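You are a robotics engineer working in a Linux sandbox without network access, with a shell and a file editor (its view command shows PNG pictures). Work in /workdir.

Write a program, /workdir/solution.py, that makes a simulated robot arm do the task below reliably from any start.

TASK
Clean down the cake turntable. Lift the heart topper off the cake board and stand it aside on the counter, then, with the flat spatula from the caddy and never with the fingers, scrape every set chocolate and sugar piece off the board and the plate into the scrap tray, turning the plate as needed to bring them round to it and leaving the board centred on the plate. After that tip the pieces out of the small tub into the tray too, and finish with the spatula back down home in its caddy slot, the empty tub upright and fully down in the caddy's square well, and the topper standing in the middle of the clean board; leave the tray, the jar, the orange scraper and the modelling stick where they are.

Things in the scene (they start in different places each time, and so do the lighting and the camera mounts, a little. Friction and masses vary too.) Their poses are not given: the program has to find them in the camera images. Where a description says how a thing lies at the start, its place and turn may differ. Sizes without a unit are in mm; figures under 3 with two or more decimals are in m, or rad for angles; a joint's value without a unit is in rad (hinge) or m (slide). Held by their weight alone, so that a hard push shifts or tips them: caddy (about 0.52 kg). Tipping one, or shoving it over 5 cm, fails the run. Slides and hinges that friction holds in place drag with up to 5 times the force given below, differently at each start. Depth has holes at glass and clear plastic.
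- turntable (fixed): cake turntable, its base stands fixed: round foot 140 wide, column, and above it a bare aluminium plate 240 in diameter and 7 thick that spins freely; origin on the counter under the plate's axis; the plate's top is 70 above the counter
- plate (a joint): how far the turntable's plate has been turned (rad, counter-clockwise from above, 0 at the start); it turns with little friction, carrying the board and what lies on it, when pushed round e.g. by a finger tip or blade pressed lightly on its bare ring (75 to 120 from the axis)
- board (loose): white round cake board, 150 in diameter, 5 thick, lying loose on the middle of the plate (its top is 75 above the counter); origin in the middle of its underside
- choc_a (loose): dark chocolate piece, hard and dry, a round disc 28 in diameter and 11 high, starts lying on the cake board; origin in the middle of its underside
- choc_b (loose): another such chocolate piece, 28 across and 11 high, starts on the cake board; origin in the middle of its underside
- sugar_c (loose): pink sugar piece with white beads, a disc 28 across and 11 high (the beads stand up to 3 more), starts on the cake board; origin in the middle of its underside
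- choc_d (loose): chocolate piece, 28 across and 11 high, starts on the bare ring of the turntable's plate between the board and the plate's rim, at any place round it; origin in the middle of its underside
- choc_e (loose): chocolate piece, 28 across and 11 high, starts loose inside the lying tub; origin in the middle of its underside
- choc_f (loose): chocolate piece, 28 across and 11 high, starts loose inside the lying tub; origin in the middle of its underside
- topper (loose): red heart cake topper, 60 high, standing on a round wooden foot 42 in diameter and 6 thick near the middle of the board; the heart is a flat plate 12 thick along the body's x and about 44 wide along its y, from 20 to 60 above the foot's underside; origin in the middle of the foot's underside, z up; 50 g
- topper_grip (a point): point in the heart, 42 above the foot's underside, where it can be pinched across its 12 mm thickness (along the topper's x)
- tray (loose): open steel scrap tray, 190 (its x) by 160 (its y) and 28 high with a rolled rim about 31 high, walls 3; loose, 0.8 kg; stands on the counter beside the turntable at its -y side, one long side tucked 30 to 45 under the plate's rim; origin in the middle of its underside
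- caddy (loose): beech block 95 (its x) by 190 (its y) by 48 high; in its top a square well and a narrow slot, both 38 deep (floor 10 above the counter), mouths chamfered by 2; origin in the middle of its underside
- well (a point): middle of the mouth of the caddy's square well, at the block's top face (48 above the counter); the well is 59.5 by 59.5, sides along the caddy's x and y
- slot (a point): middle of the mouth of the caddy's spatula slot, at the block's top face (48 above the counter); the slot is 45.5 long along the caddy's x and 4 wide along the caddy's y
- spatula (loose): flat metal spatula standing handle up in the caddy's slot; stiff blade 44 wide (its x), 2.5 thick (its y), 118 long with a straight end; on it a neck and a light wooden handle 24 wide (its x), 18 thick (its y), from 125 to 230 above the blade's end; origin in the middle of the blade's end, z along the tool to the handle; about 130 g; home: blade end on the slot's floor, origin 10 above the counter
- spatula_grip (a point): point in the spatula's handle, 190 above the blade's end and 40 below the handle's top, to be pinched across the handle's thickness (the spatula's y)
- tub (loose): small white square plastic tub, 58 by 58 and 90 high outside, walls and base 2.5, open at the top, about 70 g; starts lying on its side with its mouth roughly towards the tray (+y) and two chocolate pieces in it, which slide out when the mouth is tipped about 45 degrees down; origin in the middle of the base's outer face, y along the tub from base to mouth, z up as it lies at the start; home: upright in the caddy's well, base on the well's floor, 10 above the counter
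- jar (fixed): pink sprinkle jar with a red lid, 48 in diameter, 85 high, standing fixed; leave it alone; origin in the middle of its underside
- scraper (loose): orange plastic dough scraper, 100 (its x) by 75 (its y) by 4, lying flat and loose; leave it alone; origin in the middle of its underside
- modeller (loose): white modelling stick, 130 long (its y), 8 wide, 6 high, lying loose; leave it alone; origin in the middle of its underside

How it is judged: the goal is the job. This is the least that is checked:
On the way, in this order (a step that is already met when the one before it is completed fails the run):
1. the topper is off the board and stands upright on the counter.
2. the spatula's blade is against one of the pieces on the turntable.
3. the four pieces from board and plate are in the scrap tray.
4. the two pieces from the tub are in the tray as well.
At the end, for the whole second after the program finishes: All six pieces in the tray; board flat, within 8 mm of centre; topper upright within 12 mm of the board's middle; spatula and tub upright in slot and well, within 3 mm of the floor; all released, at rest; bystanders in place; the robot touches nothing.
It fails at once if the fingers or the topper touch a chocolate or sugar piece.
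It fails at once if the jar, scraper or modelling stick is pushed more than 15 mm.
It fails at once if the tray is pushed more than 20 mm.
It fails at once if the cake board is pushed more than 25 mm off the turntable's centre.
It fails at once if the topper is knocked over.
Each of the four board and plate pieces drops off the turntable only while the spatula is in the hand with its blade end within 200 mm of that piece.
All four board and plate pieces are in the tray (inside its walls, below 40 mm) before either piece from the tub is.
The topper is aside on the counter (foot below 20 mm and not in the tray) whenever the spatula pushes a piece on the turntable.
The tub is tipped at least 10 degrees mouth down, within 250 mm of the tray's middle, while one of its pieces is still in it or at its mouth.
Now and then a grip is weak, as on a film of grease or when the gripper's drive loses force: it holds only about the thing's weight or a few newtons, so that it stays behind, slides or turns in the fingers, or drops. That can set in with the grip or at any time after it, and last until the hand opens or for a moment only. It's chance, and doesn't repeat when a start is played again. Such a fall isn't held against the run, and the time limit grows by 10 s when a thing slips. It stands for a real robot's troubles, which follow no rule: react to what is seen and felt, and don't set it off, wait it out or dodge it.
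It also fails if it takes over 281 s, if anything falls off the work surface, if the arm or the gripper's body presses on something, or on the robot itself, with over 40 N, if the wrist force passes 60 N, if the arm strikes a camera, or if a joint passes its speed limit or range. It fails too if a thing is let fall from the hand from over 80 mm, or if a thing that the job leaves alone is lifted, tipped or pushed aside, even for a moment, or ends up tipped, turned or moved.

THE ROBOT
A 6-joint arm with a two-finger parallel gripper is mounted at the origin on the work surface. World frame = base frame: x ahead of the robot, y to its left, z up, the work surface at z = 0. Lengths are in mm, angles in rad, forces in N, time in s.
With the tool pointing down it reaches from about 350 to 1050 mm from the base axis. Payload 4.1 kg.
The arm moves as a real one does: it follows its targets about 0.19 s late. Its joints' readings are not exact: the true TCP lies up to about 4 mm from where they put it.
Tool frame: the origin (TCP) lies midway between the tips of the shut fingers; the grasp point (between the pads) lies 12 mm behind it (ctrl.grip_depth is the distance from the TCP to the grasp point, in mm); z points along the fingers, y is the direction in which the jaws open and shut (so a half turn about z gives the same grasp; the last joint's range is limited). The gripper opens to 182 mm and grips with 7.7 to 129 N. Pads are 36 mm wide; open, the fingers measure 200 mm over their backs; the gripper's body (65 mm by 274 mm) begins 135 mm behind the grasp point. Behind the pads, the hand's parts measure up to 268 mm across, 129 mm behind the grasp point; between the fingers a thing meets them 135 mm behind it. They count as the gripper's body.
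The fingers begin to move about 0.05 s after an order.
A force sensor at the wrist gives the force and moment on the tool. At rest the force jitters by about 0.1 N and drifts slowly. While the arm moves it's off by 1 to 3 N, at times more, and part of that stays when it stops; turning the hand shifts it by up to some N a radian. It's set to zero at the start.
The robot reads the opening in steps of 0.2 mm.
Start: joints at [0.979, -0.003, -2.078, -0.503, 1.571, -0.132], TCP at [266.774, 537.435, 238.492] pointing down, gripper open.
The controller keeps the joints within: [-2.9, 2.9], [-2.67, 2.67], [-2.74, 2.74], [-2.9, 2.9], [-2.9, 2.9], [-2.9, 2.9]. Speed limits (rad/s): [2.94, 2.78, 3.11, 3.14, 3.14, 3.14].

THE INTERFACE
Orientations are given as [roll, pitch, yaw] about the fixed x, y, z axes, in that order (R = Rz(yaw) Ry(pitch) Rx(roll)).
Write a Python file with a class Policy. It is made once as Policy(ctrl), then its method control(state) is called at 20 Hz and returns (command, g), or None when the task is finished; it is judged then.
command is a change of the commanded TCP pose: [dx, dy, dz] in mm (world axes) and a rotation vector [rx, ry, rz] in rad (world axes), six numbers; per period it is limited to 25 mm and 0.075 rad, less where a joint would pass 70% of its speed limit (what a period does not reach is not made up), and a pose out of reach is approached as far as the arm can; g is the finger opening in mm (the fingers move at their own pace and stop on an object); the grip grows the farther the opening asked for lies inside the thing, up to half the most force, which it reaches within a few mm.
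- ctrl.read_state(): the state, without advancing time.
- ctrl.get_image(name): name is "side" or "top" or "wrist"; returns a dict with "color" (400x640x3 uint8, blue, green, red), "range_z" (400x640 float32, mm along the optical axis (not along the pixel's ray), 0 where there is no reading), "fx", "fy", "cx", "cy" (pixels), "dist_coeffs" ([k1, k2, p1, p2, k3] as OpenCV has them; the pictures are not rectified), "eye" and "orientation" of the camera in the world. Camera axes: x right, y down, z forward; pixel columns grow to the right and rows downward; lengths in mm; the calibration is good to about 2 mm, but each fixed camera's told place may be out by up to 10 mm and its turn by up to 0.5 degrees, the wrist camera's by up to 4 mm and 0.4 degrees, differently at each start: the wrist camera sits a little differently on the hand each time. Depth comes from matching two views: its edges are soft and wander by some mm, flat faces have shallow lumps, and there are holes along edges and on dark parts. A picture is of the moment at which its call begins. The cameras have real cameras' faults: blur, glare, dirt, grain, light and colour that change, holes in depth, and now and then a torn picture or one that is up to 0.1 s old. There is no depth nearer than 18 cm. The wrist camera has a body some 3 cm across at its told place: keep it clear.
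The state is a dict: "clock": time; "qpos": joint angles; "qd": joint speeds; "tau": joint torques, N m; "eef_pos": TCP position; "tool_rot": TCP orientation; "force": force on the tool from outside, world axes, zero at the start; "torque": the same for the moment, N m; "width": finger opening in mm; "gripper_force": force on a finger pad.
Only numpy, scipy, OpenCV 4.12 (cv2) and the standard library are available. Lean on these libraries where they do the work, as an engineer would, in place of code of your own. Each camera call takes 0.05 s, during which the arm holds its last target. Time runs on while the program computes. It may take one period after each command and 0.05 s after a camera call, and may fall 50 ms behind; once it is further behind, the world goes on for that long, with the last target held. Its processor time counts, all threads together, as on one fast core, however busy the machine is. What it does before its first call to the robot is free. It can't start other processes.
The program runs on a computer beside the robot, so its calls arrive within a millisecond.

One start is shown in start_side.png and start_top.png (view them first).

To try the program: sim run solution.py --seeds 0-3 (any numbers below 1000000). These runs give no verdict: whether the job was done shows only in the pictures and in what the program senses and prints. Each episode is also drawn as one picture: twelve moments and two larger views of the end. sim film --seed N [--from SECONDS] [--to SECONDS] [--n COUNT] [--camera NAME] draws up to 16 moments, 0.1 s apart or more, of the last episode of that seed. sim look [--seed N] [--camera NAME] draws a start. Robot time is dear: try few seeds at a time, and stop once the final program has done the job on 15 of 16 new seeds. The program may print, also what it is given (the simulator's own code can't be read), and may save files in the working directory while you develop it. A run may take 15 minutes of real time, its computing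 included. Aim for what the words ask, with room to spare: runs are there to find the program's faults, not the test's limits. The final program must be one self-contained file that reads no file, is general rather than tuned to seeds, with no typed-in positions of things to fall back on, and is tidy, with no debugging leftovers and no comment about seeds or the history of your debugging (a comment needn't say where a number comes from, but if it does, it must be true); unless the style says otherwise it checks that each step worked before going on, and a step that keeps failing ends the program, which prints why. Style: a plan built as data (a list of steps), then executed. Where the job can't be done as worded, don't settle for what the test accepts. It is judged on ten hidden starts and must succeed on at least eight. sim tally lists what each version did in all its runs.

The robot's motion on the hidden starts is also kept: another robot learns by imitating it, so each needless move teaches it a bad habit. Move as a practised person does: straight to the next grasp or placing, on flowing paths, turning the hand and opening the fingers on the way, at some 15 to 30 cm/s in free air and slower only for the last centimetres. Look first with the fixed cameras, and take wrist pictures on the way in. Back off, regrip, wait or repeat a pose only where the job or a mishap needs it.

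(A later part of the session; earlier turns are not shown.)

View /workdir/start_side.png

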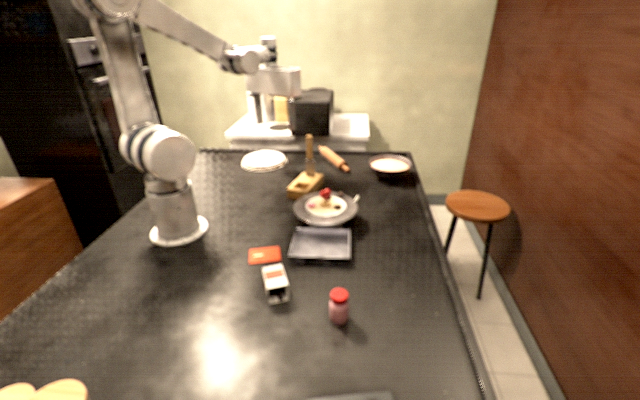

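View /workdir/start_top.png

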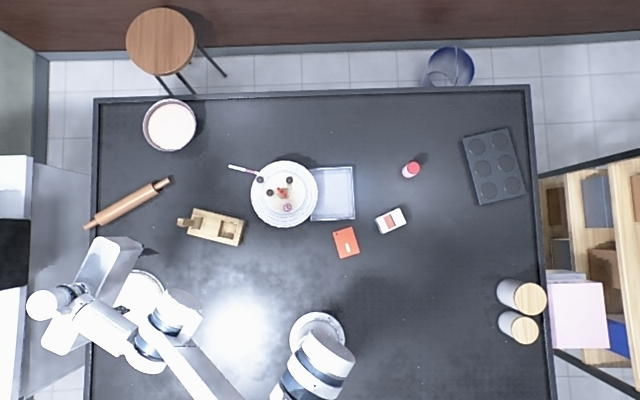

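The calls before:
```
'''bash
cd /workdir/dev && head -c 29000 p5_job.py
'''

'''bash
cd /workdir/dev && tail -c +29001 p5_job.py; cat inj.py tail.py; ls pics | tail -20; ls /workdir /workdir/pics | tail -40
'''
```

```text
# ---------------------------------------------------------------------------- the steps

TOPPER_OPENING, SPATULA_OPENING, TUB_OPENING = 40.0, 50.0, TUB_SIDE + 16
TURN_PRESS = 11.0
POCKET_DEPTH = CADDY_Z - FLOOR_Z
# Where to try next when a thing meets the caddy's top, along the caddy's x and y.
SLOT_TAPS = np.array([(0, 0), (0, -1.1), (0, 1.1), (-1.6, 0), (1.8, -0.4), (0, -2.2), (0, 2.2), (-1.6, -1.2), (-1.6, 1.2)])
WELL_TAPS = np.array([(0, 0), (-1.8, 0), (1.8, 0), (0, -1.8), (0, 1.8)])


class Job:
    """The steps of the job and their rescues. A step whose work is already done does nothing."""

    def __init__(self, arm):
        self.arm, self.scene = arm, None
        self.depth = arm.ctrl.grip_depth
        self.spatula_yaw = None
        self.spatula_home = None        # the frame of the blade's end in its slot
        self.blade_end = None           # the frame of the blade's end in the tool's
        self.handle = None              # the spatula in the tool's frame, as the camera last saw it
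        self.plate_height = PLATE_Z
        self.tub_grip = None            # the tool's frame in the tub's
        self.tub_trusted = True         # whether the present grip on the tub will do for tipping
        self.pour_angle, self.poured = POUR_ANGLE, False

    # ------------------------------------------------------------------------ shared

    def legs_to(self, goal, way_in=(0, 0, 0), opening=None, speed_in=NEAR):
        """A free, rounded path to `goal` that ends with the straight move `way_in`."""
        arm = self.arm
        out, gate = shifted(arm.target, arm.way_out), shifted(goal, -np.asarray(way_in, float))
        width = arm.held_width or arm.opening
        points = np.vstack([HAND_BODY, finger_points(width), finger_points(opening or width), arm.load])
        return [Leg(out, 150, min(0.3 * np.linalg.norm(arm.way_out), 20)), *self.scene.route(out, gate, points),
                Leg(gate, FAST, 0.6 * np.linalg.norm(way_in) or 30), Leg(goal, speed_in)]

    def travel(self, goal, way_in=(0, 0, 0), opening=None, speed_in=NEAR, end_speed=0.0):
        yield from self.arm.follow(self.legs_to(goal, way_in, opening, speed_in), end_speed, opening)

    def see(self, measure, count=1, calm=12.0):
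        """What `measure` makes of a steady wrist picture; a poor picture is taken again."""
        yield from self.arm.settle(calm)
        for tries_left in (2, 1, 0):
            try:
                view = self.arm.look(count=count)
                self.scene.counter = view.counter
                return measure(view)
            except Failed as reason:
                if not tries_left or isinstance(reason, Slipped):
                    raise
                yield from self.arm.wait(PERIOD)

    def handy_yaw(self, xy, yaw, *others):
        """Of the two equal grasps, the one with the least turning from the hand's yaw and the others."""
        yaws = yaw + np.pi * np.arange(-3, 4)
        yaws = yaws[reachable([down(xy, 250, y) for y in yaws])]
        if not len(yaws):
            raise Failed("it is out of the arm's reach")
        return min(yaws, key=lambda y: sum(abs(y - other) for other in (self.arm.target[3], *others)))

    def pick(self, width, load, way_out, gripped=lambda: None):
        """Close and ease the thing off its place. If the grip gives there, set it back and grip again."""
        arm = self.arm
        grasp, arm.way_out = arm.target, 70 * UP
        for _ in range(TRIES):
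            try:
                yield from arm.grip(width, load)
                gripped()
                yield from arm.follow([Leg(shifted(grasp, 9 * UP), 28)], end_speed=28)
                arm.way_out = way_out
                return
            except Slipped as reason:
                report(arm, f"{reason}; gripping again")
                yield from arm.follow([Leg(grasp, 40)])
                yield from arm.settle()
                yield from arm.release(width + 12, 70 * UP)
        raise Failed("the grip does not hold")

    def free_spot(self, pose, points, radius, near):
        """`pose` (given for the place 0, 0) moved to clear counter, with the least detour via `near`."""
        scene = self.scene
        places = scene.relief.places()[::2, ::2].reshape(-1, 2)
        room = scene.room[::2, ::2].ravel()
        if scene.topper is not None:
            room = np.minimum(room, np.linalg.norm(places - scene.topper[:2], axis=1) - 50)
        places, room = places[room > radius + 30], room[room > radius + 30]
        detour = sum(np.linalg.norm(places - place, axis=1) for place in near) - 2 * np.minimum(room, radius + 50)
        # The far side of the well is kept free for the hand that brings the tub.
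        far_side = heading(scene.caddy[2]) * np.sign(heading(scene.caddy[2]) @ scene.caddy[:2])
        detour[np.linalg.norm(places - scene.well() - 200 * far_side, axis=1) < 170] += 1000
        poses = pose + np.pad(places[np.argsort(detour)[:2000]], ((0, 0), (0, 4)))
        poses = poses[reachable(poses) & reachable(poses + np.r_[-15, 0, 70, 0, 0, 0])][:300]
        fits = scene.clearance(poses, points, scene.obstacles()) > 12 if len(poses) else []
        return poses[np.argmax(fits)] if np.any(fits) else None

    def measure_turntable(self, view):
        scene = self.scene
        axis = find_disc(view, scene.axis, PLATE_R, PLATE_Z, 45)
        plate = surface_height(view, axis, (85, 112), PLATE_Z)
        scene.board = find_disc(view, axis + scene.board - scene.axis, BOARD_R, plate + 5, 5)
        scene.axis, self.plate_height = axis, plate

    def measure_caddy(self, view, guess):
        caddy, agreement = fit_shell(view, CADDY, frame(np.r_[guess[:2], view.counter], guess[2] * UP), (0, 1, 5))
        if agreement < 0.5:
            raise Failed("the caddy is not clearly seen")
        self.scene.caddy = np.r_[caddy[:2, 3], bearing(caddy[:2, 0])]

    def insert(self, seated, taps):
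        """Lower the load into the caddy. True if it was felt to reach the floor, which is at the pose `seated`."""
        arm = self.arm
        floor, mouth = seated[2], seated[2] + POCKET_DEPTH
        for tried, tap in enumerate(taps @ turn2(self.scene.caddy[2]).T):
            if tried:
                report(arm, "it has met the caddy's rim; trying beside it %s %s" % (arm.target[2] - mouth, taps[tried]))
                above = shifted(seated, np.r_[tap, POCKET_DEPTH + 7])
                yield from arm.follow([Leg(np.r_[arm.target[:2], above[2:]], NEAR, 2), Leg(above, NEAR)])
                yield from arm.settle()
            if not (yield from arm.lower((mouth + 9, 35, 6), (mouth - 5, 12, 6), (floor + 5, 40, 12), (floor - 6, 8, 4))):
                return False
            if arm.target[2] < floor + 3.5:
                return True
        arm.way_out = (mouth + 15 - arm.target[2]) * UP
        raise Failed("it does not go into the caddy")

    def look_for_lost(self, name):
        """Rise and find what the hand has lost: the view, the thing's points and the surface under it."""
        arm, scene = self.arm, self.scene
        place = arm.state["eef_pos"][:2]
        yield from arm.stop()
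        yield from arm.release(90, 60 * UP)
        yaw = self.handy_yaw(place, self.spatula_yaw)
        yield from self.travel(down(place - 40 * heading(yaw), scene.counter + 285, yaw), opening=170)

        def measure(view):
            patches = scene.newcomers(view, place, 260, 250)
            if not patches:
                raise Failed(f"the {name} is not to be seen")
            return view, patches[0], scene.surface(np.median(patches[0][:, :2], 0))
        return (yield from self.see(measure, 2))

    def check_for_strays(self, view):
        scene = self.scene
        for patch in scene.newcomers(view, scene.tray[:2], 220, 60):
            if len(patch) >= 14 and patch[:, 2].max() < 32 and scene.relief.at(patch[:, :2].mean(0), scene.room) > 10:
                raise Hopeless("a piece has missed the tray")

    # ------------------------------------------------------------------------ looking round

    def survey(self):
        yield from self.arm.wait(PERIOD)
        self.scene = scene = Scene(self.arm.look("top", 4))
        self.arm.calibrate_camera()
        self.spatula_yaw = self.handy_yaw(scene.slot(), scene.caddy[2], bearing(scene.axis), bearing(scene.axis))

    # ------------------------------------------------------------------------ the topper

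    def measure_topper(self, view):
        scene = self.scene
        if not scene.aligned:
            scene.align(view)
            self.measure_turntable(view); print("board at start", scene.board - scene.axis)
        scene.topper = find_heart(view, scene.topper[:2], scene.topper_foot, 45)

    def take_topper(self):
        arm, scene = self.arm, self.scene
        if arm.holds():
            return
        yaw = self.handy_yaw(scene.topper[:2], scene.topper[2], self.spatula_yaw)
        above = down(scene.topper, scene.counter + scene.topper_foot + TOPPER_H + 30, yaw)
        yield from self.travel(above, opening=TOPPER_OPENING)
        yield from self.see(self.measure_topper)
        grasp = down(scene.topper, scene.counter + scene.topper_foot + TOPPER_GRIP - self.depth,
                     yaw + wrap(scene.topper[2] - yaw, np.pi))
        yield from arm.follow([Leg(shifted(grasp, 40 * UP), 120, 12), Leg(grasp, 80)], force_limit=12)
        yield from arm.settle(25)
        scene.topper, standing = None, scene.topper
        try:
            yield from self.pick(HEART_THICK, hoop(22, TOPPER_GRIP - self.depth, 8), 48 * UP)
        except Failed:
            scene.topper = standing
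            raise

    def topper_slide(self, view):
        """How far the topper has slid down in the fingers."""
        points = self.arm.in_hand(view)
        heart = points[(np.abs(points[:, 1]) < 4) & (np.abs(points[:, 0]) < 25) & (points[:, 2] < 10), 2]
        if len(heart) < 20:
            raise Failed("the topper is not to be seen in the fingers")
        return max(np.percentile(heart, 10) + TOPPER_H - TOPPER_GRIP + self.depth, 0)

    def stand_topper(self, pose, foot):
        """Lower the topper onto the surface `foot` high, let go, and see that it stands."""
        arm, scene = self.arm, self.scene
        yield from arm.lower((pose[2] + 2, 16, 4), (pose[2] - 0.3, 8, 4))
        yield from arm.release(TOPPER_OPENING, 55 * UP)
        scene.topper, scene.topper_foot = np.r_[pose[:2], pose[3]], foot
        try:
            scene.topper = find_heart(arm.look(), pose[:2], foot, 30)
        except Failed as reason:
            raise Slipped(str(reason)) from None

    def stand_topper_aside(self):
        arm, scene = self.arm, self.scene
        wide_hand = np.vstack([HAND_BODY, HAND_BODY * [1.8, 1.15, 1]])
        pose = self.free_spot(down((0, 0), scene.counter + TOPPER_GRIP - self.depth, self.spatula_yaw),
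                              wide_hand, 21, (scene.axis, scene.slot()))
        if pose is None:
            raise Failed("there is no free spot on the counter")
        slide = self.topper_slide(arm.look()) if arm.weakened else 0
        yield from self.travel(shifted(pose, (8 + slide) * UP), -35 * UP, speed_in=70, end_speed=14)
        yield from self.stand_topper(pose, 0.0)

    def stand_topper_on_board(self):
        arm, scene = self.arm, self.scene
        grip_height = BOARD_Z + TOPPER_GRIP - self.depth
        above = scene.counter + grip_height + (55 if arm.weakened else 32)
        yield from self.travel(down(scene.board, above, self.handy_yaw(scene.board, arm.target[3])))
        _, slide = yield from self.see(lambda view: (self.measure_turntable(view), self.topper_slide(view)))
        print("slide", slide)
        pose = down(scene.board, scene.counter + grip_height, arm.target[3])
        yield from arm.follow([Leg(shifted(pose, (8 + slide) * UP), NEAR)], end_speed=14)
        yield from self.stand_topper(pose, BOARD_Z)

    def rescue_topper(self):
        arm, scene = self.arm, self.scene
        if arm.holds():
            arm.load, arm.way_out = np.vstack([arm.load, arm.load + 28 * UP]), 25 * UP
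            return
        scene.topper = None
        view, patch, surface = yield from self.look_for_lost("topper")
        if patch[:, 2].max() < surface + TOPPER_H - 10:
            raise Hopeless("the topper has fallen over")
        scene.topper, scene.topper_foot = find_heart(view, np.median(patch[:, :2], 0), surface, 45), surface

    # ------------------------------------------------------------------------ the spatula

    def blade_frame(self, xy, height, yaw):
        """The tool's frame that holds the blade upright with its end at this place and height."""
        return frame(np.r_[xy, self.scene.counter + height], yaw * UP) @ FLIP @ np.linalg.inv(self.blade_end)

    def blade(self, xy, height, yaw):
        return pose_of(self.blade_frame(xy, height, yaw))

    def blade_place(self):
        """Where the blade's end is now: (x, y, height above the counter)."""
        return (self.arm.tool() @ self.blade_end)[:3, 3] - self.scene.counter * UP

    def spatula_load(self):
        return apply(self.blade_end, lattice([-BLADE_HALF, 0, BLADE_HALF], [0], [0, -60]))

    def measure_handle(self, view):
        """Follow the spatula if it has moved in the fingers, and tell whether it has."""
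        handle = find_handle(self.arm.in_hand(view))
        if handle is None:
            raise Failed("the spatula's handle is not to be seen")
        moved = handle @ np.linalg.inv(self.handle)
        print("   handle", moved[:3, 3], round(moved[0, 2] * 57.3, 2))
        if np.linalg.norm(moved[:3, 3]) < 1.6 and abs(moved[0, 2]) < 0.045:
            return False
        self.handle, self.blade_end = handle, moved @ self.blade_end
        if self.arm.holds():
            self.arm.load = self.spatula_load()
        return True

    def take_spatula(self):
        arm, scene = self.arm, self.scene
        if arm.holds():
            return
        top = FLOOR_Z + SPATULA_LEN

        def measure(view):
            self.measure_caddy(view, find(Relief(view.cloud(scene.caddy[:2], 170, -20, 70)), "caddy", CADDY_SHAPE,
                                          placings_near([scene.caddy[:2]], 16, scene.caddy[2] + np.array([-0.1, 0, 0.1])),
                                          14))
            handle = view.cloud(scene.slot(), 32, top - 6, top + 8)
            if len(handle) < 30:
                raise Failed("the spatula is not standing in its slot")
            return np.mean(np.percentile((handle[:, :2] - scene.slot()) @ heading(scene.caddy[2]), [5, 95]))

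        def note_handle():
            felt.clear()
            self.handle = find_handle(arm.in_hand(arm.look()))
            if self.handle is None:
                self.handle = self.blade_end

        def draw_out():
            yield from self.pick(HANDLE_THICK, self.spatula_load(), 75 * UP, note_handle)
            scene.spatula_home = False
            yield from arm.follow([Leg(shifted(grasp, 34 * UP), 70)], end_speed=70)

        yield from self.travel(down(scene.slot(), scene.counter + top + 32, self.spatula_yaw), opening=SPATULA_OPENING)
        lean = yield from self.see(measure, 2)
        # The handle may lean; closing on it stands it up across the slot, but not along it.
        place = scene.slot() + 0.8 * lean * heading(scene.caddy[2])
        self.spatula_yaw += wrap(scene.caddy[2] - self.spatula_yaw, np.pi)
        self.blade_end = frame((SPATULA_GRIP - self.depth) * UP)
        grasp = self.blade(place, FLOOR_Z, self.spatula_yaw)
        self.spatula_home = frame_of(grasp) @ self.blade_end, scene.caddy
        yield from arm.follow([Leg(shifted(grasp, 62 * UP), 120, 10), Leg(grasp, 100)], force_limit=12)
        yield from arm.settle()
        felt, free, axes = [], arm.state["torque"], turn2(scene.caddy[2])
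        for command in draw_out():
            yield command
            moment = arm.state["torque"] - free
            felt.append(np.r_[(self.blade_place()[:2] - place) @ axes, np.array([-moment[1], moment[0]]) @ axes])
        arm.way_out = 52 * UP
        middle = slot_middle(*np.split(np.array(felt), 2, axis=1))
        print("slot middle", middle)
        self.spatula_home[0][:2, 3] += axes @ middle

    def measure_pieces(self, view):
        scene = self.scene
        self.measure_turntable(view)
        first = scene.pieces is None
        scene.pieces = find_pieces(view, scene.axis, scene.board, scene.pieces or [])
        if first:
            scene.tray = find_tray(Relief(view.cloud(scene.axis, 300, -20, 45)), scene.axis)
        if self.measure_handle(view):
            raise Slipped("the spatula has moved in the fingers")
        return view

    def bring_spatula(self):
        """Come up to the plate, or rise from it, and see where the pieces lie."""
        arm, scene = self.arm, self.scene
        if scene.pieces == []:
            return
        place = self.blade_place()[:2]
        if np.linalg.norm(place - scene.axis) < 160:
            yield from arm.follow([Leg(self.blade(place, BLADE_CARRY + 6, arm.target[3]), 150)])
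        else:
            towards = (place - scene.axis) / np.linalg.norm(place - scene.axis)
            yield from self.travel(self.blade(scene.axis + 150 * towards, BLADE_CARRY + 15, self.spatula_yaw))
        yield from self.see(self.measure_pieces)

    def hop(self, pose):
        """Legs that lift the blade over the pieces and bring it down at `pose`."""
        carry = self.blade(self.scene.axis, BLADE_CARRY + 6, pose[3])[2]
        lifted, above = self.arm.target.copy(), pose.copy()
        lifted[2], above[2] = max(lifted[2], carry), carry
        return [Leg(lifted, 150, 15), Leg(above, FAST, 12), Leg(pose, NEAR)]

    def turn_plate(self):
        """Bring a piece that lies on the ring round to the tray, the blade pressed lightly on the ring."""
        arm, scene = self.arm, self.scene
        ring = [p for p in scene.pieces if np.linalg.norm(p - scene.board) > BOARD_R]
        if not ring or any(plan_stroke(scene, [piece]) for piece in ring):
            return
        angle = min((wrap(bearing(scene.tray[:2] - scene.axis) - bearing(p - scene.axis)) for p in ring), key=abs)
        where, yaw = plan_turn(scene, angle, arm.target)

        def on_ring(turned, height):
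            return self.blade_frame(scene.axis + RING_R * heading(where + turned), height, yaw + turned)

        arc = pose_of([on_ring(a, self.plate_height) for a in np.linspace(0, angle, 60)])
        yield from arm.follow(self.hop(shifted(arc[0], 7 * UP)), end_speed=11)
        if not (yield from arm.lower((arc[0, 2] - 7, 11, 4.0))) or arm.weakened:
            raise Slipped("the blade does not press on the plate")
        touched = arm.target[2]
        print("touch", touched - arc[0, 2], np.degrees(angle))
        self.blade_end = self.blade_end @ frame(np.clip(touched - arc[0, 2], -3, 3) * UP)
        yield from arm.press_along([*schedule(arc, np.full(len(arc), 170.0)), *[arc[-1]] * 4], TURN_PRESS)
        scene.pieces = [scene.axis + turn2(angle) @ (piece - scene.axis) for piece in scene.pieces]
        yield from arm.follow([Leg(pose_of(on_ring(angle, BLADE_CARRY)), 150)])
        yield from self.see(self.measure_pieces, calm=30)

    def push(self, stroke):
        """One stroke of the blade, just above the board and then just above the plate."""
        arm, scene = self.arm, self.scene
        _, start, direction, length, _ = stroke
        yaw = self.handy_yaw(start, bearing(direction) + np.pi / 2, self.spatula_yaw)
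        aside = max(abs((start - scene.board) @ [-direction[1], direction[0]]) - BLADE_HALF, 0)
        off_board = (scene.board - start) @ direction + np.sqrt(max((BOARD_R + 3) ** 2 - aside ** 2, 0))

        def at(distance):
            step = np.interp(distance, [off_board, off_board + 7], [BOARD_Z - PLATE_Z, 0])
            return self.blade(start + distance * direction, self.plate_height + step + BLADE_GAP, yaw)

        marks = [(off_board - 6, STROKE), (off_board, 50), (off_board + 7, 50)]
        legs = [Leg(at(distance), speed, 2) for distance, speed in marks if 0 < distance < length]
        yield from arm.follow([*self.hop(at(0)), *legs, Leg(at(length), NEAR)], force_limit=12)

    def scrape(self):
        scene = self.scene
        view = None
        for _ in range(8):
            if not scene.pieces:
                break
            stroke = plan_stroke(scene, scene.pieces)
            if stroke is None:
                raise Failed("a piece lies away from the tray")
            print("pieces", np.round(np.array(scene.pieces) - scene.axis).tolist(), stroke.side, scene.board - scene.axis)
            yield from self.push(stroke)
            scene.drops.append(stroke.side)
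            del scene.pieces[stroke.piece]
            view = yield from self.see(self.measure_pieces, calm=20)
        if scene.pieces:
            raise Failed("the pieces do not come off")
        if view is not None:
            self.check_for_strays(view)

    def centre_board(self):
        """If the board has been dragged off centre, push it back by its edge."""
        arm, scene = self.arm, self.scene
        for _ in range(TRIES):
            offset = np.linalg.norm(scene.board - scene.axis)
            if offset < 6:
                return
            outward = (scene.board - scene.axis) / offset
            yaw = self.handy_yaw(scene.axis, bearing(outward) + np.pi / 2, self.spatula_yaw)
            start, end = (self.blade(scene.axis + radius * outward, self.plate_height + 2.2, yaw)
                          for radius in (BOARD_R + offset + 9, BOARD_R + 1.3))
            yield from arm.follow([*self.hop(start), Leg(end, 20)], force_limit=15)
            yield from arm.settle()
            yield from arm.follow([Leg(shifted(end, np.r_[8 * outward, 25]), 100)])
            yield from self.see(self.measure_pieces)
        raise Failed("the board stays off centre")

    def return_spatula(self):
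        arm, scene = self.arm, self.scene
        home, caddy = self.spatula_home

        def measure(view):
            self.measure_caddy(view, scene.caddy)
            if self.measure_handle(view) and arm.grip_is_weak():
                report(arm, "the spatula is sliding in the fingers")

        def seated():
            """The hand's pose from which it drew the spatula, unless the caddy or the hold has changed."""
            change = (frame(np.r_[scene.caddy[:2], 0], scene.caddy[2] * UP)
                      @ np.linalg.inv(frame(np.r_[caddy[:2], 0], caddy[2] * UP)))
            shoved = np.linalg.norm(apply(change, home[:3, 3]) - home[:3, 3]) > 2.5 or abs(change[1, 0]) > 0.025
            return pose_of((change @ home if shoved else home) @ np.linalg.inv(self.blade_end))

        arm.way_out = max(arm.way_out[2], 35) * UP
        yield from self.travel(shifted(seated(), (POCKET_DEPTH + 20) * UP), -25 * UP, speed_in=90)
        yield from self.see(measure)
        print("caddy moved", (scene.caddy - caddy) * [1, 1, 57.3])
        if span(shifted(seated(), (POCKET_DEPTH + 20) * UP) - arm.target) > 0.5:
            yield from arm.follow([Leg(shifted(seated(), (POCKET_DEPTH + 18) * UP), NEAR)])
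        if not (yield from self.insert(seated(), SLOT_TAPS)):
            if find_handle(arm.in_hand(view := arm.look())) is not None:
                self.measure_handle(view)
            if len(view.cloud(scene.slot(), 25, FLOOR_Z + SPATULA_LEN - 5, FLOOR_Z + SPATULA_LEN + 5)) < 150:
                raise Slipped("the spatula has not gone down into its slot")
        yield from arm.release(SPATULA_OPENING, 85 * UP)
        scene.spatula_home = True
        handle = arm.look().cloud(scene.slot(), 25, FLOOR_Z + SPATULA_LEN - 15, FLOOR_Z + SPATULA_LEN + 15)
        if len(handle) < 100 or abs(np.percentile(handle[:, 2], 80) - FLOOR_Z - SPATULA_LEN) > 3.5:
            raise Failed("the spatula is not down in its slot")

    def regrip_spatula(self, surface):
        """Stand the blade on the surface under it, ease the fingers round the handle and close again."""
        arm = self.arm
        place = self.blade_place()
        standing = self.blade(place[:2], surface, arm.target[3])
        yield from arm.follow([Leg(shifted(standing, max(place[2] - surface, 0) * UP), NEAR)])
        yield from arm.lower((standing[2] + 2, 20, 4), (standing[2] - 3, 9, 4))
        yield from arm.release(HANDLE_THICK + 6)
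        for _ in range(4):
            yield from arm.settle()
            view = arm.look()
            if find_handle(arm.in_hand(view)) is not None:
                break
            yield from arm.follow([Leg(shifted(arm.target, 15 * UP), NEAR)])
        self.measure_handle(view)
        place = self.blade_place()
        square = frame((SPATULA_GRIP - self.depth) * UP)
        self.handle, self.blade_end = square @ np.linalg.inv(self.blade_end) @ self.handle, square
        yield from arm.follow([Leg(self.blade(place[:2], place[2], arm.target[3]), NEAR)])
        yield from self.pick(HANDLE_THICK, self.spatula_load(), max(BLADE_CARRY - place[2], 20) * UP,
                             lambda: self.measure_handle(arm.look()))

    def rescue_spatula(self):
        arm, scene = self.arm, self.scene
        if not arm.holds():
            scene.spatula_home = False
            view, _, _ = yield from self.look_for_lost("spatula")
            if len(view.cloud(scene.slot(), 32, FLOOR_Z + SPATULA_LEN - 8, FLOOR_Z + SPATULA_LEN + 8)) < 30:
                raise Hopeless("the spatula has fallen")
            scene.spatula_home = True
            return
        yield from arm.stop()
        yield from arm.settle(30)
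        if find_handle(arm.in_hand(view := arm.look())) is not None:
            self.measure_handle(view)
        place = self.blade_place()
        if np.linalg.norm(place[:2] - scene.slot()) < 6 and place[2] < CADDY_Z - 3:
            yield from self.regrip_spatula(FLOOR_Z)
        elif scene.surface(place[:2]) and place[2] < scene.surface(place[:2]) + 45:
            yield from self.regrip_spatula(scene.surface(place[:2]))
        else:
            # Nothing is under the blade: the caddy's top between slot and well is always clear.
            spot = (scene.slot() + scene.caddy[:2]) / 2
            arm.way_out = 25 * UP
            yield from self.travel(self.blade(spot, CADDY_Z + 25, self.spatula_yaw), -20 * UP)
            yield from self.see(self.measure_handle)
            yield from self.regrip_spatula(CADDY_Z)

    # ------------------------------------------------------------------------ the tub

    def measure_lying_tub(self, view):
        scene = self.scene
        middle, surface = tub_middle(scene.tub), scene.surface(tub_middle(scene.tub))
        yaw = bearing(scene.tub[:2, 2])
        placing = find(Relief(view.cloud(middle, 120, -20, surface + 80)), "tub", LYING_TUB_SHAPE + surface * UP,
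                       placings_near([middle], 24, yaw + np.array([-0.2, 0, 0.2])), 16)
        tub, agreement = fit_shell(view, TUB, lying_tub(placing, view.counter + surface), (1, 2, 3))
        if agreement < 0.75:
            tub, agreement = fit_shell(view, TUB, fit_shell(view, TUB, tub, range(6))[0], range(6))
        print("tub", tub_middle(tub), np.degrees(yaw), agreement, label_contrast(view, tub))
        if agreement < 0.55:
            raise Failed("the tub does not lie as it seemed")
        return tub, label_contrast(view, tub)

    def swivel_tub(self, grip, skew):
        """With the hand off square, turn the tub on the counter until a square grasp is in range."""
        arm, scene = self.arm, self.scene
        arm.opening = TUB_SIDE - 1
        yield from arm.wait(0.3)
        yield from arm.follow([Leg(shifted(arm.target, 3 * UP), NEAR, 2),
                               Leg(shifted(tub_grasp_pose(scene.tub, grip, 2.2 * skew), 3 * UP), 120)])
        yield from arm.settle(25)
        yield from arm.release(arm.state["width"] + 18, 70 * UP)
        scene.tub = frame_of(tub_grasp_pose(scene.tub, grip, 1.2 * skew)) @ np.linalg.inv(grip)
        scene.tub, _ = yield from self.see(self.measure_lying_tub, calm=25)
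        yield from arm.follow([Leg(self.lying_grasp(grip, 0.0), 120)])
        yield from arm.settle(25)

    def lying_grasp(self, grip, skew):
        grasp = tub_grasp_pose(self.scene.tub, grip, skew)
        q = joints(grasp)[0]
        if abs(grasp[3] - self.arm.target[3]) > 1 or np.any((q < JOINT_LOW - 0.03) | (q > JOINT_HIGH + 0.03)):
            raise Failed("the tub lies at another angle than it seemed")
        return grasp

    def take_tub(self):
        arm, scene = self.arm, self.scene
        if arm.holds():
            return
        tub, grip, skew = plan_tub_grasp(scene, self.depth, not self.poured)
        grasp = tub_grasp_pose(tub, grip, skew)
        back = backwards(grasp)
        print("lean", np.degrees([np.arcsin(grip[0, 0]), skew]))
        yield from self.travel(shifted(grasp, TUB_STANDOFF * back), -30
```

```text
 * back, TUB_OPENING + 70 * abs(skew), 150)
        if tub[2, 2] < 0.7:
            scene.tub, contrast = yield from self.see(self.measure_lying_tub)
            if contrast < -0.04:
                scene.tub = scene.tub @ frame(TUB_LEN * UP, (np.pi, 0, 0))
                raise Failed("the tub's mouth is at its other end")
            grasp = self.lying_grasp(grip, skew)
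        yield from arm.follow([Leg(shifted(grasp, 58 * back), 120, 12), Leg(grasp, 80)], force_limit=12)
        yield from arm.settle(25)
        if skew:
            yield from self.swivel_tub(grip, skew)
        self.tub_grip, self.tub_trusted = grip, True
        yield from self.pick(TUB_SIDE, apply(np.linalg.inv(grip), TUB_POINTS), 75 * UP if tub[2, 2] > 0.7 else 50 * UP)
        scene.tub = None

    def tip_tub(self):
        arm, scene = self.arm, self.scene
        if self.poured or not self.tub_trusted:
            return
        quarter = plan_seat(scene, self.tub_grip)
        then = arm.target if quarter is None else pose_of(seated_tub(scene, quarter) @ self.tub_grip)
        poses = plan_pour(scene, self.tub_grip, arm.target, then, self.pour_angle)
        if poses is None:
            poses = plan_pour(scene, self.tub_grip, arm.target, then, POUR_ANGLE - 0.1)
        if poses is None:
            self.tub_trusted = False
            raise Failed("the arm cannot tip the tub with this grip")
        print("pour", poses[-1], joints(poses[-1]), quarter)
        yield from arm.follow([*self.legs_to(poses[0])[:-1], *[Leg(pose, 130, 20) for pose in poses[1:]]])
        yield from arm.wait(0.7)
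        self.poured = True
        yield from arm.follow([Leg(shifted(pose, 20 * UP), FAST, 30) for pose in poses[-2:1:-1]], end_speed=80)

    def measure_tub_in_hand(self, view):
        """Follow the tub if it has moved in the fingers; returns by what angle it has turned."""
        arm = self.arm
        pinch = frame(-self.depth * UP)
        for turn in np.radians([0, 18, -18, 36, -36, 54, -54, 72, -72, 90, -90]):
            guess = arm.tool() @ pinch @ frame(rotvec=(0, turn, 0)) @ np.linalg.inv(self.tub_grip @ pinch)
            tub, agreement = fit_shell(view, TUB, guess, (0, 1, 2, 4))
            if agreement > 0.72:
                grip = np.linalg.inv(tub) @ arm.tool()
                print("in hand", agreement, np.degrees(turn), (grip @ np.linalg.inv(self.tub_grip))[:3, 2:].T.ravel())
                turned = Rotation.from_matrix(grip[:3, :3] @ self.tub_grip[:3, :3].T).magnitude()
                self.tub_grip, arm.load = grip, apply(np.linalg.inv(grip), TUB_POINTS)
                return turned
        raise Failed("the tub is not to be seen in the fingers")

    def set_tub_down(self):
        """Put the tub on the counter, side on to the arm, where any grip on it is in reach."""
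        arm, scene = self.arm, self.scene
        here = arm.target[:2]
        options = []
        for yaw in bearing(here) + np.array([-1, 1]) * np.pi / 2:
            for tub in lying_tub(np.r_[here, yaw], scene.counter), standing_tub(here, scene.counter, yaw):
                options.append(pose_of(tub @ self.tub_grip))
        for option in sorted(options, key=lambda pose: np.linalg.norm(pose[4:]) + 0.1 * abs(pose[3] - arm.target[3])):
            pose = self.free_spot(option - np.r_[here, 0, 0, 0, 0], HAND_BODY, 50, (here, scene.well()))
            if pose is not None:
                break
        else:
            raise Failed("there is no free spot on the counter")
        yield from self.travel(shifted(pose, 10 * UP), -35 * UP, speed_in=70, end_speed=12)
        yield from arm.lower((pose[2] + 3, 14, 4), (pose[2] - 2, 8, 4))
        scene.tub = frame_of(pose) @ np.linalg.inv(self.tub_grip)
        yield from arm.release(TUB_OPENING, 65 * backwards(pose))

    def seat_tub(self):
        arm, scene = self.arm, self.scene

        def measure(view):
            self.measure_caddy(view, scene.caddy)
            return self.measure_tub_in_hand(view)

        for _ in range(TRIES):
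            quarter = plan_seat(scene, self.tub_grip)
            if quarter is None or (self.tub_grip @ [0, 0, -self.depth, 1])[2] < TUB_GRIP - 9:
                yield from self.set_tub_down()
                raise Failed("the tub needs another grip")
            seated = pose_of(seated_tub(scene, quarter) @ self.tub_grip)
            above = POCKET_DEPTH + (42 if arm.weakened else 22)
            yield from self.travel(shifted(seated, above * UP), -25 * UP, speed_in=120)
            old = scene.caddy
            if (yield from self.see(measure, 2, calm=8)) < 0.12:
                break
        print("caddy", scene.caddy - old)
        seated = pose_of(seated_tub(scene, quarter) @ self.tub_grip)
        yield from arm.follow([Leg(shifted(seated, (POCKET_DEPTH + 16) * UP), NEAR)])
        if not (yield from self.insert(seated, WELL_TAPS)):
            above_rim = arm.look().cloud(scene.well(), 45, FLOOR_Z + TUB_LEN + 15, 170)
            if np.sum(np.abs(apply(np.linalg.inv(arm.tool()), above_rim)[:, 1]) < 20) > 150:
                arm.way_out = 50 * UP
                raise Slipped("the tub has not gone down into the well")
        scene.tub = seated_tub(scene, quarter)
        yield from arm.release(TUB_OPENING, 55 * backwards(seated) + 30 * UP)

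    def check_tub(self):
        """Glance down into the tub on the way to the topper: it must be empty and down on the well's floor."""
        arm, scene = self.arm, self.scene

        def measure(view):
            self.measure_caddy(view, scene.caddy)
            inside = view.cloud(scene.well(), 24, -10, 150)
            floor = inside[np.abs((inside[:, :2] - scene.well()) @ turn2(scene.caddy[2])).max(1) < 15, 2]
            if len(floor) < 60:
                raise Failed("the tub's floor is not to be seen")
            return floor - FLOOR_Z - TUB.hollow_low[2]

        yaw = self.handy_yaw(scene.topper[:2], scene.topper[2], self.spatula_yaw)
        glances = [down(scene.well() - back * heading(yaw), scene.counter + 150, yaw) for back in (50, 30, 10, -10)]
        yield from self.travel(glances[int(np.argmax(reachable(glances)))], opening=TOPPER_OPENING)
        floor = yield from self.see(measure, calm=20)
        print("in tub", len(floor), np.percentile(floor, [5, 25, 50, 75, 95]))
        if np.mean(floor > 6.5) > 0.15:
            self.pour_angle += 0.1 * self.poured
            self.poured = False
            raise Failed("there is still a piece in the tub")
        if np.median(floor) > 3.2:
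            raise Failed("the tub is not fully down")

    def rescue_tub(self):
        arm, scene = self.arm, self.scene
        if arm.holds():
            # Rise, and raise the mouth so that nothing spills.
            yield from arm.stop()
            risen = shifted(arm.target, np.clip(scene.counter + 170 - arm.target[2], 0, 70) * UP)
            if (arm.tool() @ np.linalg.inv(self.tub_grip))[2, 2] < 0:
                risen[4:] *= min(1, LEANS[0] / np.linalg.norm(risen[4:]))
            yield from arm.follow([Leg(risen, 200)])
            if arm.grip_is_weak():
                # It will swing base down, as it is to stand in the well; there it can be gripped anew.
                self.tub_trusted = False
                swing = hoop(78, 0, 12)[:, [0, 2, 1]] - self.depth * UP
                arm.load = np.vstack([swing + [0, side * TUB_SIDE / 2, 0] for side in (-1, 1)])
            elif (yield from self.see(self.measure_tub_in_hand)) > 0.25:
                self.tub_trusted = False
            return
        scene.tub = None
        view, patch, surface = yield from self.look_for_lost("tub")
        middle, _, angle = cv2.minAreaRect(np.float32(patch[:, :2]))
        if np.percentile(patch[:, 2], 90) < surface + TUB_LEN - 12 and surface != CADDY_Z:
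            relief = Relief(view.cloud(middle, 150, -20, surface + TUB_LEN))
            scene.tub = find_lying_tub(view, relief, [middle], surface)
        elif np.linalg.norm(middle - scene.well()) < 12:
            scene.tub = seated_tub(scene, 0)
        else:
            scene.tub, agreement = fit_shell(view, TUB, standing_tub(middle, view.counter + surface, np.radians(angle)),
                                             (0, 1, 5))
            if agreement < 0.55:
                raise Failed("the tub has fallen in a way that the hand cannot pick up")

    # ------------------------------------------------------------------------ finishing

    def withdraw(self):
        arm, scene = self.arm, self.scene

        def measure(view):
            self.measure_turntable(view)
            scene.topper = find_heart(view, scene.board, BOARD_Z, 45)
            return view

        yield from arm.follow([Leg(down(arm.target, scene.counter + 195, arm.target[3]), 200)])
        view = yield from self.see(measure)
        off_centre = np.linalg.norm(scene.topper[:2] - scene.board)
        if off_centre > 8:
            raise Failed("the topper is not in the middle of the board")
        self.check_for_strays(view)
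        report(arm, f"board {np.linalg.norm(scene.board - scene.axis):.1f} mm off the plate's centre, "
                    f"topper {off_centre:.1f} mm off the board's")


# ---------------------------------------------------------------------------- the plan

# If a step fails, the plan goes on from the step named `redo` (by default from the same one).
# If a grip has slipped, the step's `rescue` is made first, and the plan goes on from `retake`.
Step = namedtuple("Step", "name action redo rescue retake", defaults=(None, None, None))
TRIES = 4

TOPPER_ASIDE = dict(rescue=Job.rescue_topper, retake="lift the topper off the board")
WITH_SPATULA = dict(redo="take the spatula", rescue=Job.rescue_spatula, retake="take the spatula")
WITH_TUB = dict(redo="take the tub", rescue=Job.rescue_tub, retake="take the tub")
TOPPER_BACK = dict(redo="fetch the topper", rescue=Job.rescue_topper, retake="fetch the topper")

PLAN = [
    Step("look round", Job.survey),
    Step("lift the topper off the board", Job.take_topper, **TOPPER_ASIDE),
    Step("stand the topper aside", Job.stand_topper_aside, **TOPPER_ASIDE),
    Step("take the spatula", Job.take_spatula, **WITH_SPATULA),
    Step("bring the spatula to the plate", Job.bring_spatula, **WITH_SPATULA),
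    Step("turn the plate", Job.turn_plate, **WITH_SPATULA),
    Step("scrape the pieces into the tray", Job.scrape, **WITH_SPATULA),
    Step("centre the board", Job.centre_board, **WITH_SPATULA),
    Step("put the spatula home", Job.return_spatula, **WITH_SPATULA),
    Step("take the tub", Job.take_tub, **WITH_TUB),
    Step("tip the tub into the tray", Job.tip_tub, **WITH_TUB),
    Step("seat the tub in the well", Job.seat_tub, **WITH_TUB),
    Step("look into the tub", Job.check_tub, **WITH_TUB),
    Step("fetch the topper", Job.take_topper, **TOPPER_BACK),
    Step("stand the topper on the board", Job.stand_topper_on_board, **TOPPER_BACK),
    Step("withdraw", Job.withdraw, **TOPPER_BACK),
]


def report(arm, text):
    print(f"{arm.state['clock']:6.1f} s  {text}")


def execute(plan, job):
    """Run the steps in order; yields the arm's commands. A step that keeps failing ends the program."""
    names = [step.name for step in plan]
    failures = dict.fromkeys(names, 0)
    index, rescuing = 0, False
    while index < len(plan):
        step = plan[index]
        try:
            if rescuing:
                yield from step.rescue(job)
                index, rescuing = names.index(step.retake), False
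            else:
                report(job.arm, step.name)
                yield from step.action(job)
                index += 1
        except Failed as reason:
            report(job.arm, f"could not {step.name}: {reason}")
            failures[step.name] += 1
            if failures[step.name] > TRIES or isinstance(reason, Hopeless):
                report(job.arm, "giving up")
                return
            rescuing = rescuing or isinstance(reason, Slipped)
            if not rescuing:
                index = names.index(step.redo or step.name)
    report(job.arm, "done")


class Policy:
    def __init__(self, ctrl):
        self.ctrl, self.arm, self.commands = ctrl, None, None

    def control(self, state):
        if self.arm is None:
            self.arm = Arm(self.ctrl, state)
            self.commands = execute(PLAN, Job(self.arm))
        self.arm.state = state
        command = next(self.commands, None)
        return None if command is None else (command, self.arm.opening)
# usage: inj.py out  "step name:delay:periods:extra" ...
import sys
ev=[a.split(':') for a in sys.argv[2:]]
open(sys.argv[1],'w').write(open('devsol.py').read()+'''
_EV=%r
_seen={}
_rep=report
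def report(arm,text):
    _seen.setdefault(text,arm.state['clock']);_rep(arm,text)
_P2=Policy
class Policy(_P2):
    left=0
    def control(s,st):
        r=super().control(st)
        if r is None:return r
        if _EV and _EV[0][0] in _seen and st['clock']>_seen[_EV[0][0]]+float(_EV[0][1]) and s.arm.holds():
            e=_EV.pop(0);s.left=int(e[2]);s.w=s.arm.held_width+float(e[3]);print('INJECT',round(st['clock'],2),e,st['eef_pos'])
        if s.left>0:
            s.left-=1;return r[0],s.w
        return r
'''%ev)


# ---- development logging
import pickle as _pk, os as _os, time as _tm, traceback as _tb
np.set_printoptions(suppress=True, precision=2, linewidth=170)
_P = Policy
class _Ctrl:
    def __init__(s, c): s.c = c; s.grip_depth = c.grip_depth; s.ims = []; s.st = None
    def read_state(s): s.st = s.c.read_state(); return s.st
    def get_image(s, n):
        im = s.c.get_image(n); k = dict(im); k['range_z'] = im['range_z'].astype(np.float16); s.ims = s.ims[-48:] + [(n, s.st, k)]; return im
class Policy(_P):
    def __init__(s, c):
        super().__init__(_Ctrl(c)); s.log = []; s.id = '%d_%d' % (_tm.time() % 1e6, _os.getpid())
    def control(s, st):
        t = _tm.process_time()
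        try: r = super().control(st)
        except Exception: print(_tb.format_exc()); r = None
        s.log.append((st, s.arm.target.copy(), s.arm.opening, _tm.process_time() - t, s.arm.held_width))
        if r is None:
            s.ctrl.get_image('top'); s.ctrl.get_image('side')
            _pk.dump((s.log, s.ctrl.ims, s.arm.camera_offset), open('/workdir/data/run_%s.pkl' % s.id, 'wb')); print('LOG', s.id)
        return r
/workdir:
data
dev
pics
solution.py
start_side.png
start_top.png

/workdir/pics:
a.png
b.png
c.png
ends.png
film_10_1.png
film_11_2.png
film_12_1.png
film_16_2.png
film_16_3.png
film_16_4.png
film_16_5.png
film_17_2.png
film_21_6.png
film_21_7.png
film_21_8.png
film_21_9.png
film_25_6.png
film_25_7.png
film_25_8.png
film_25_9.png
film_27_10.png
film_27_11.png
film_9_0.png
part_0_3.png
ls: cannot access 'pics': No such file or directory
```

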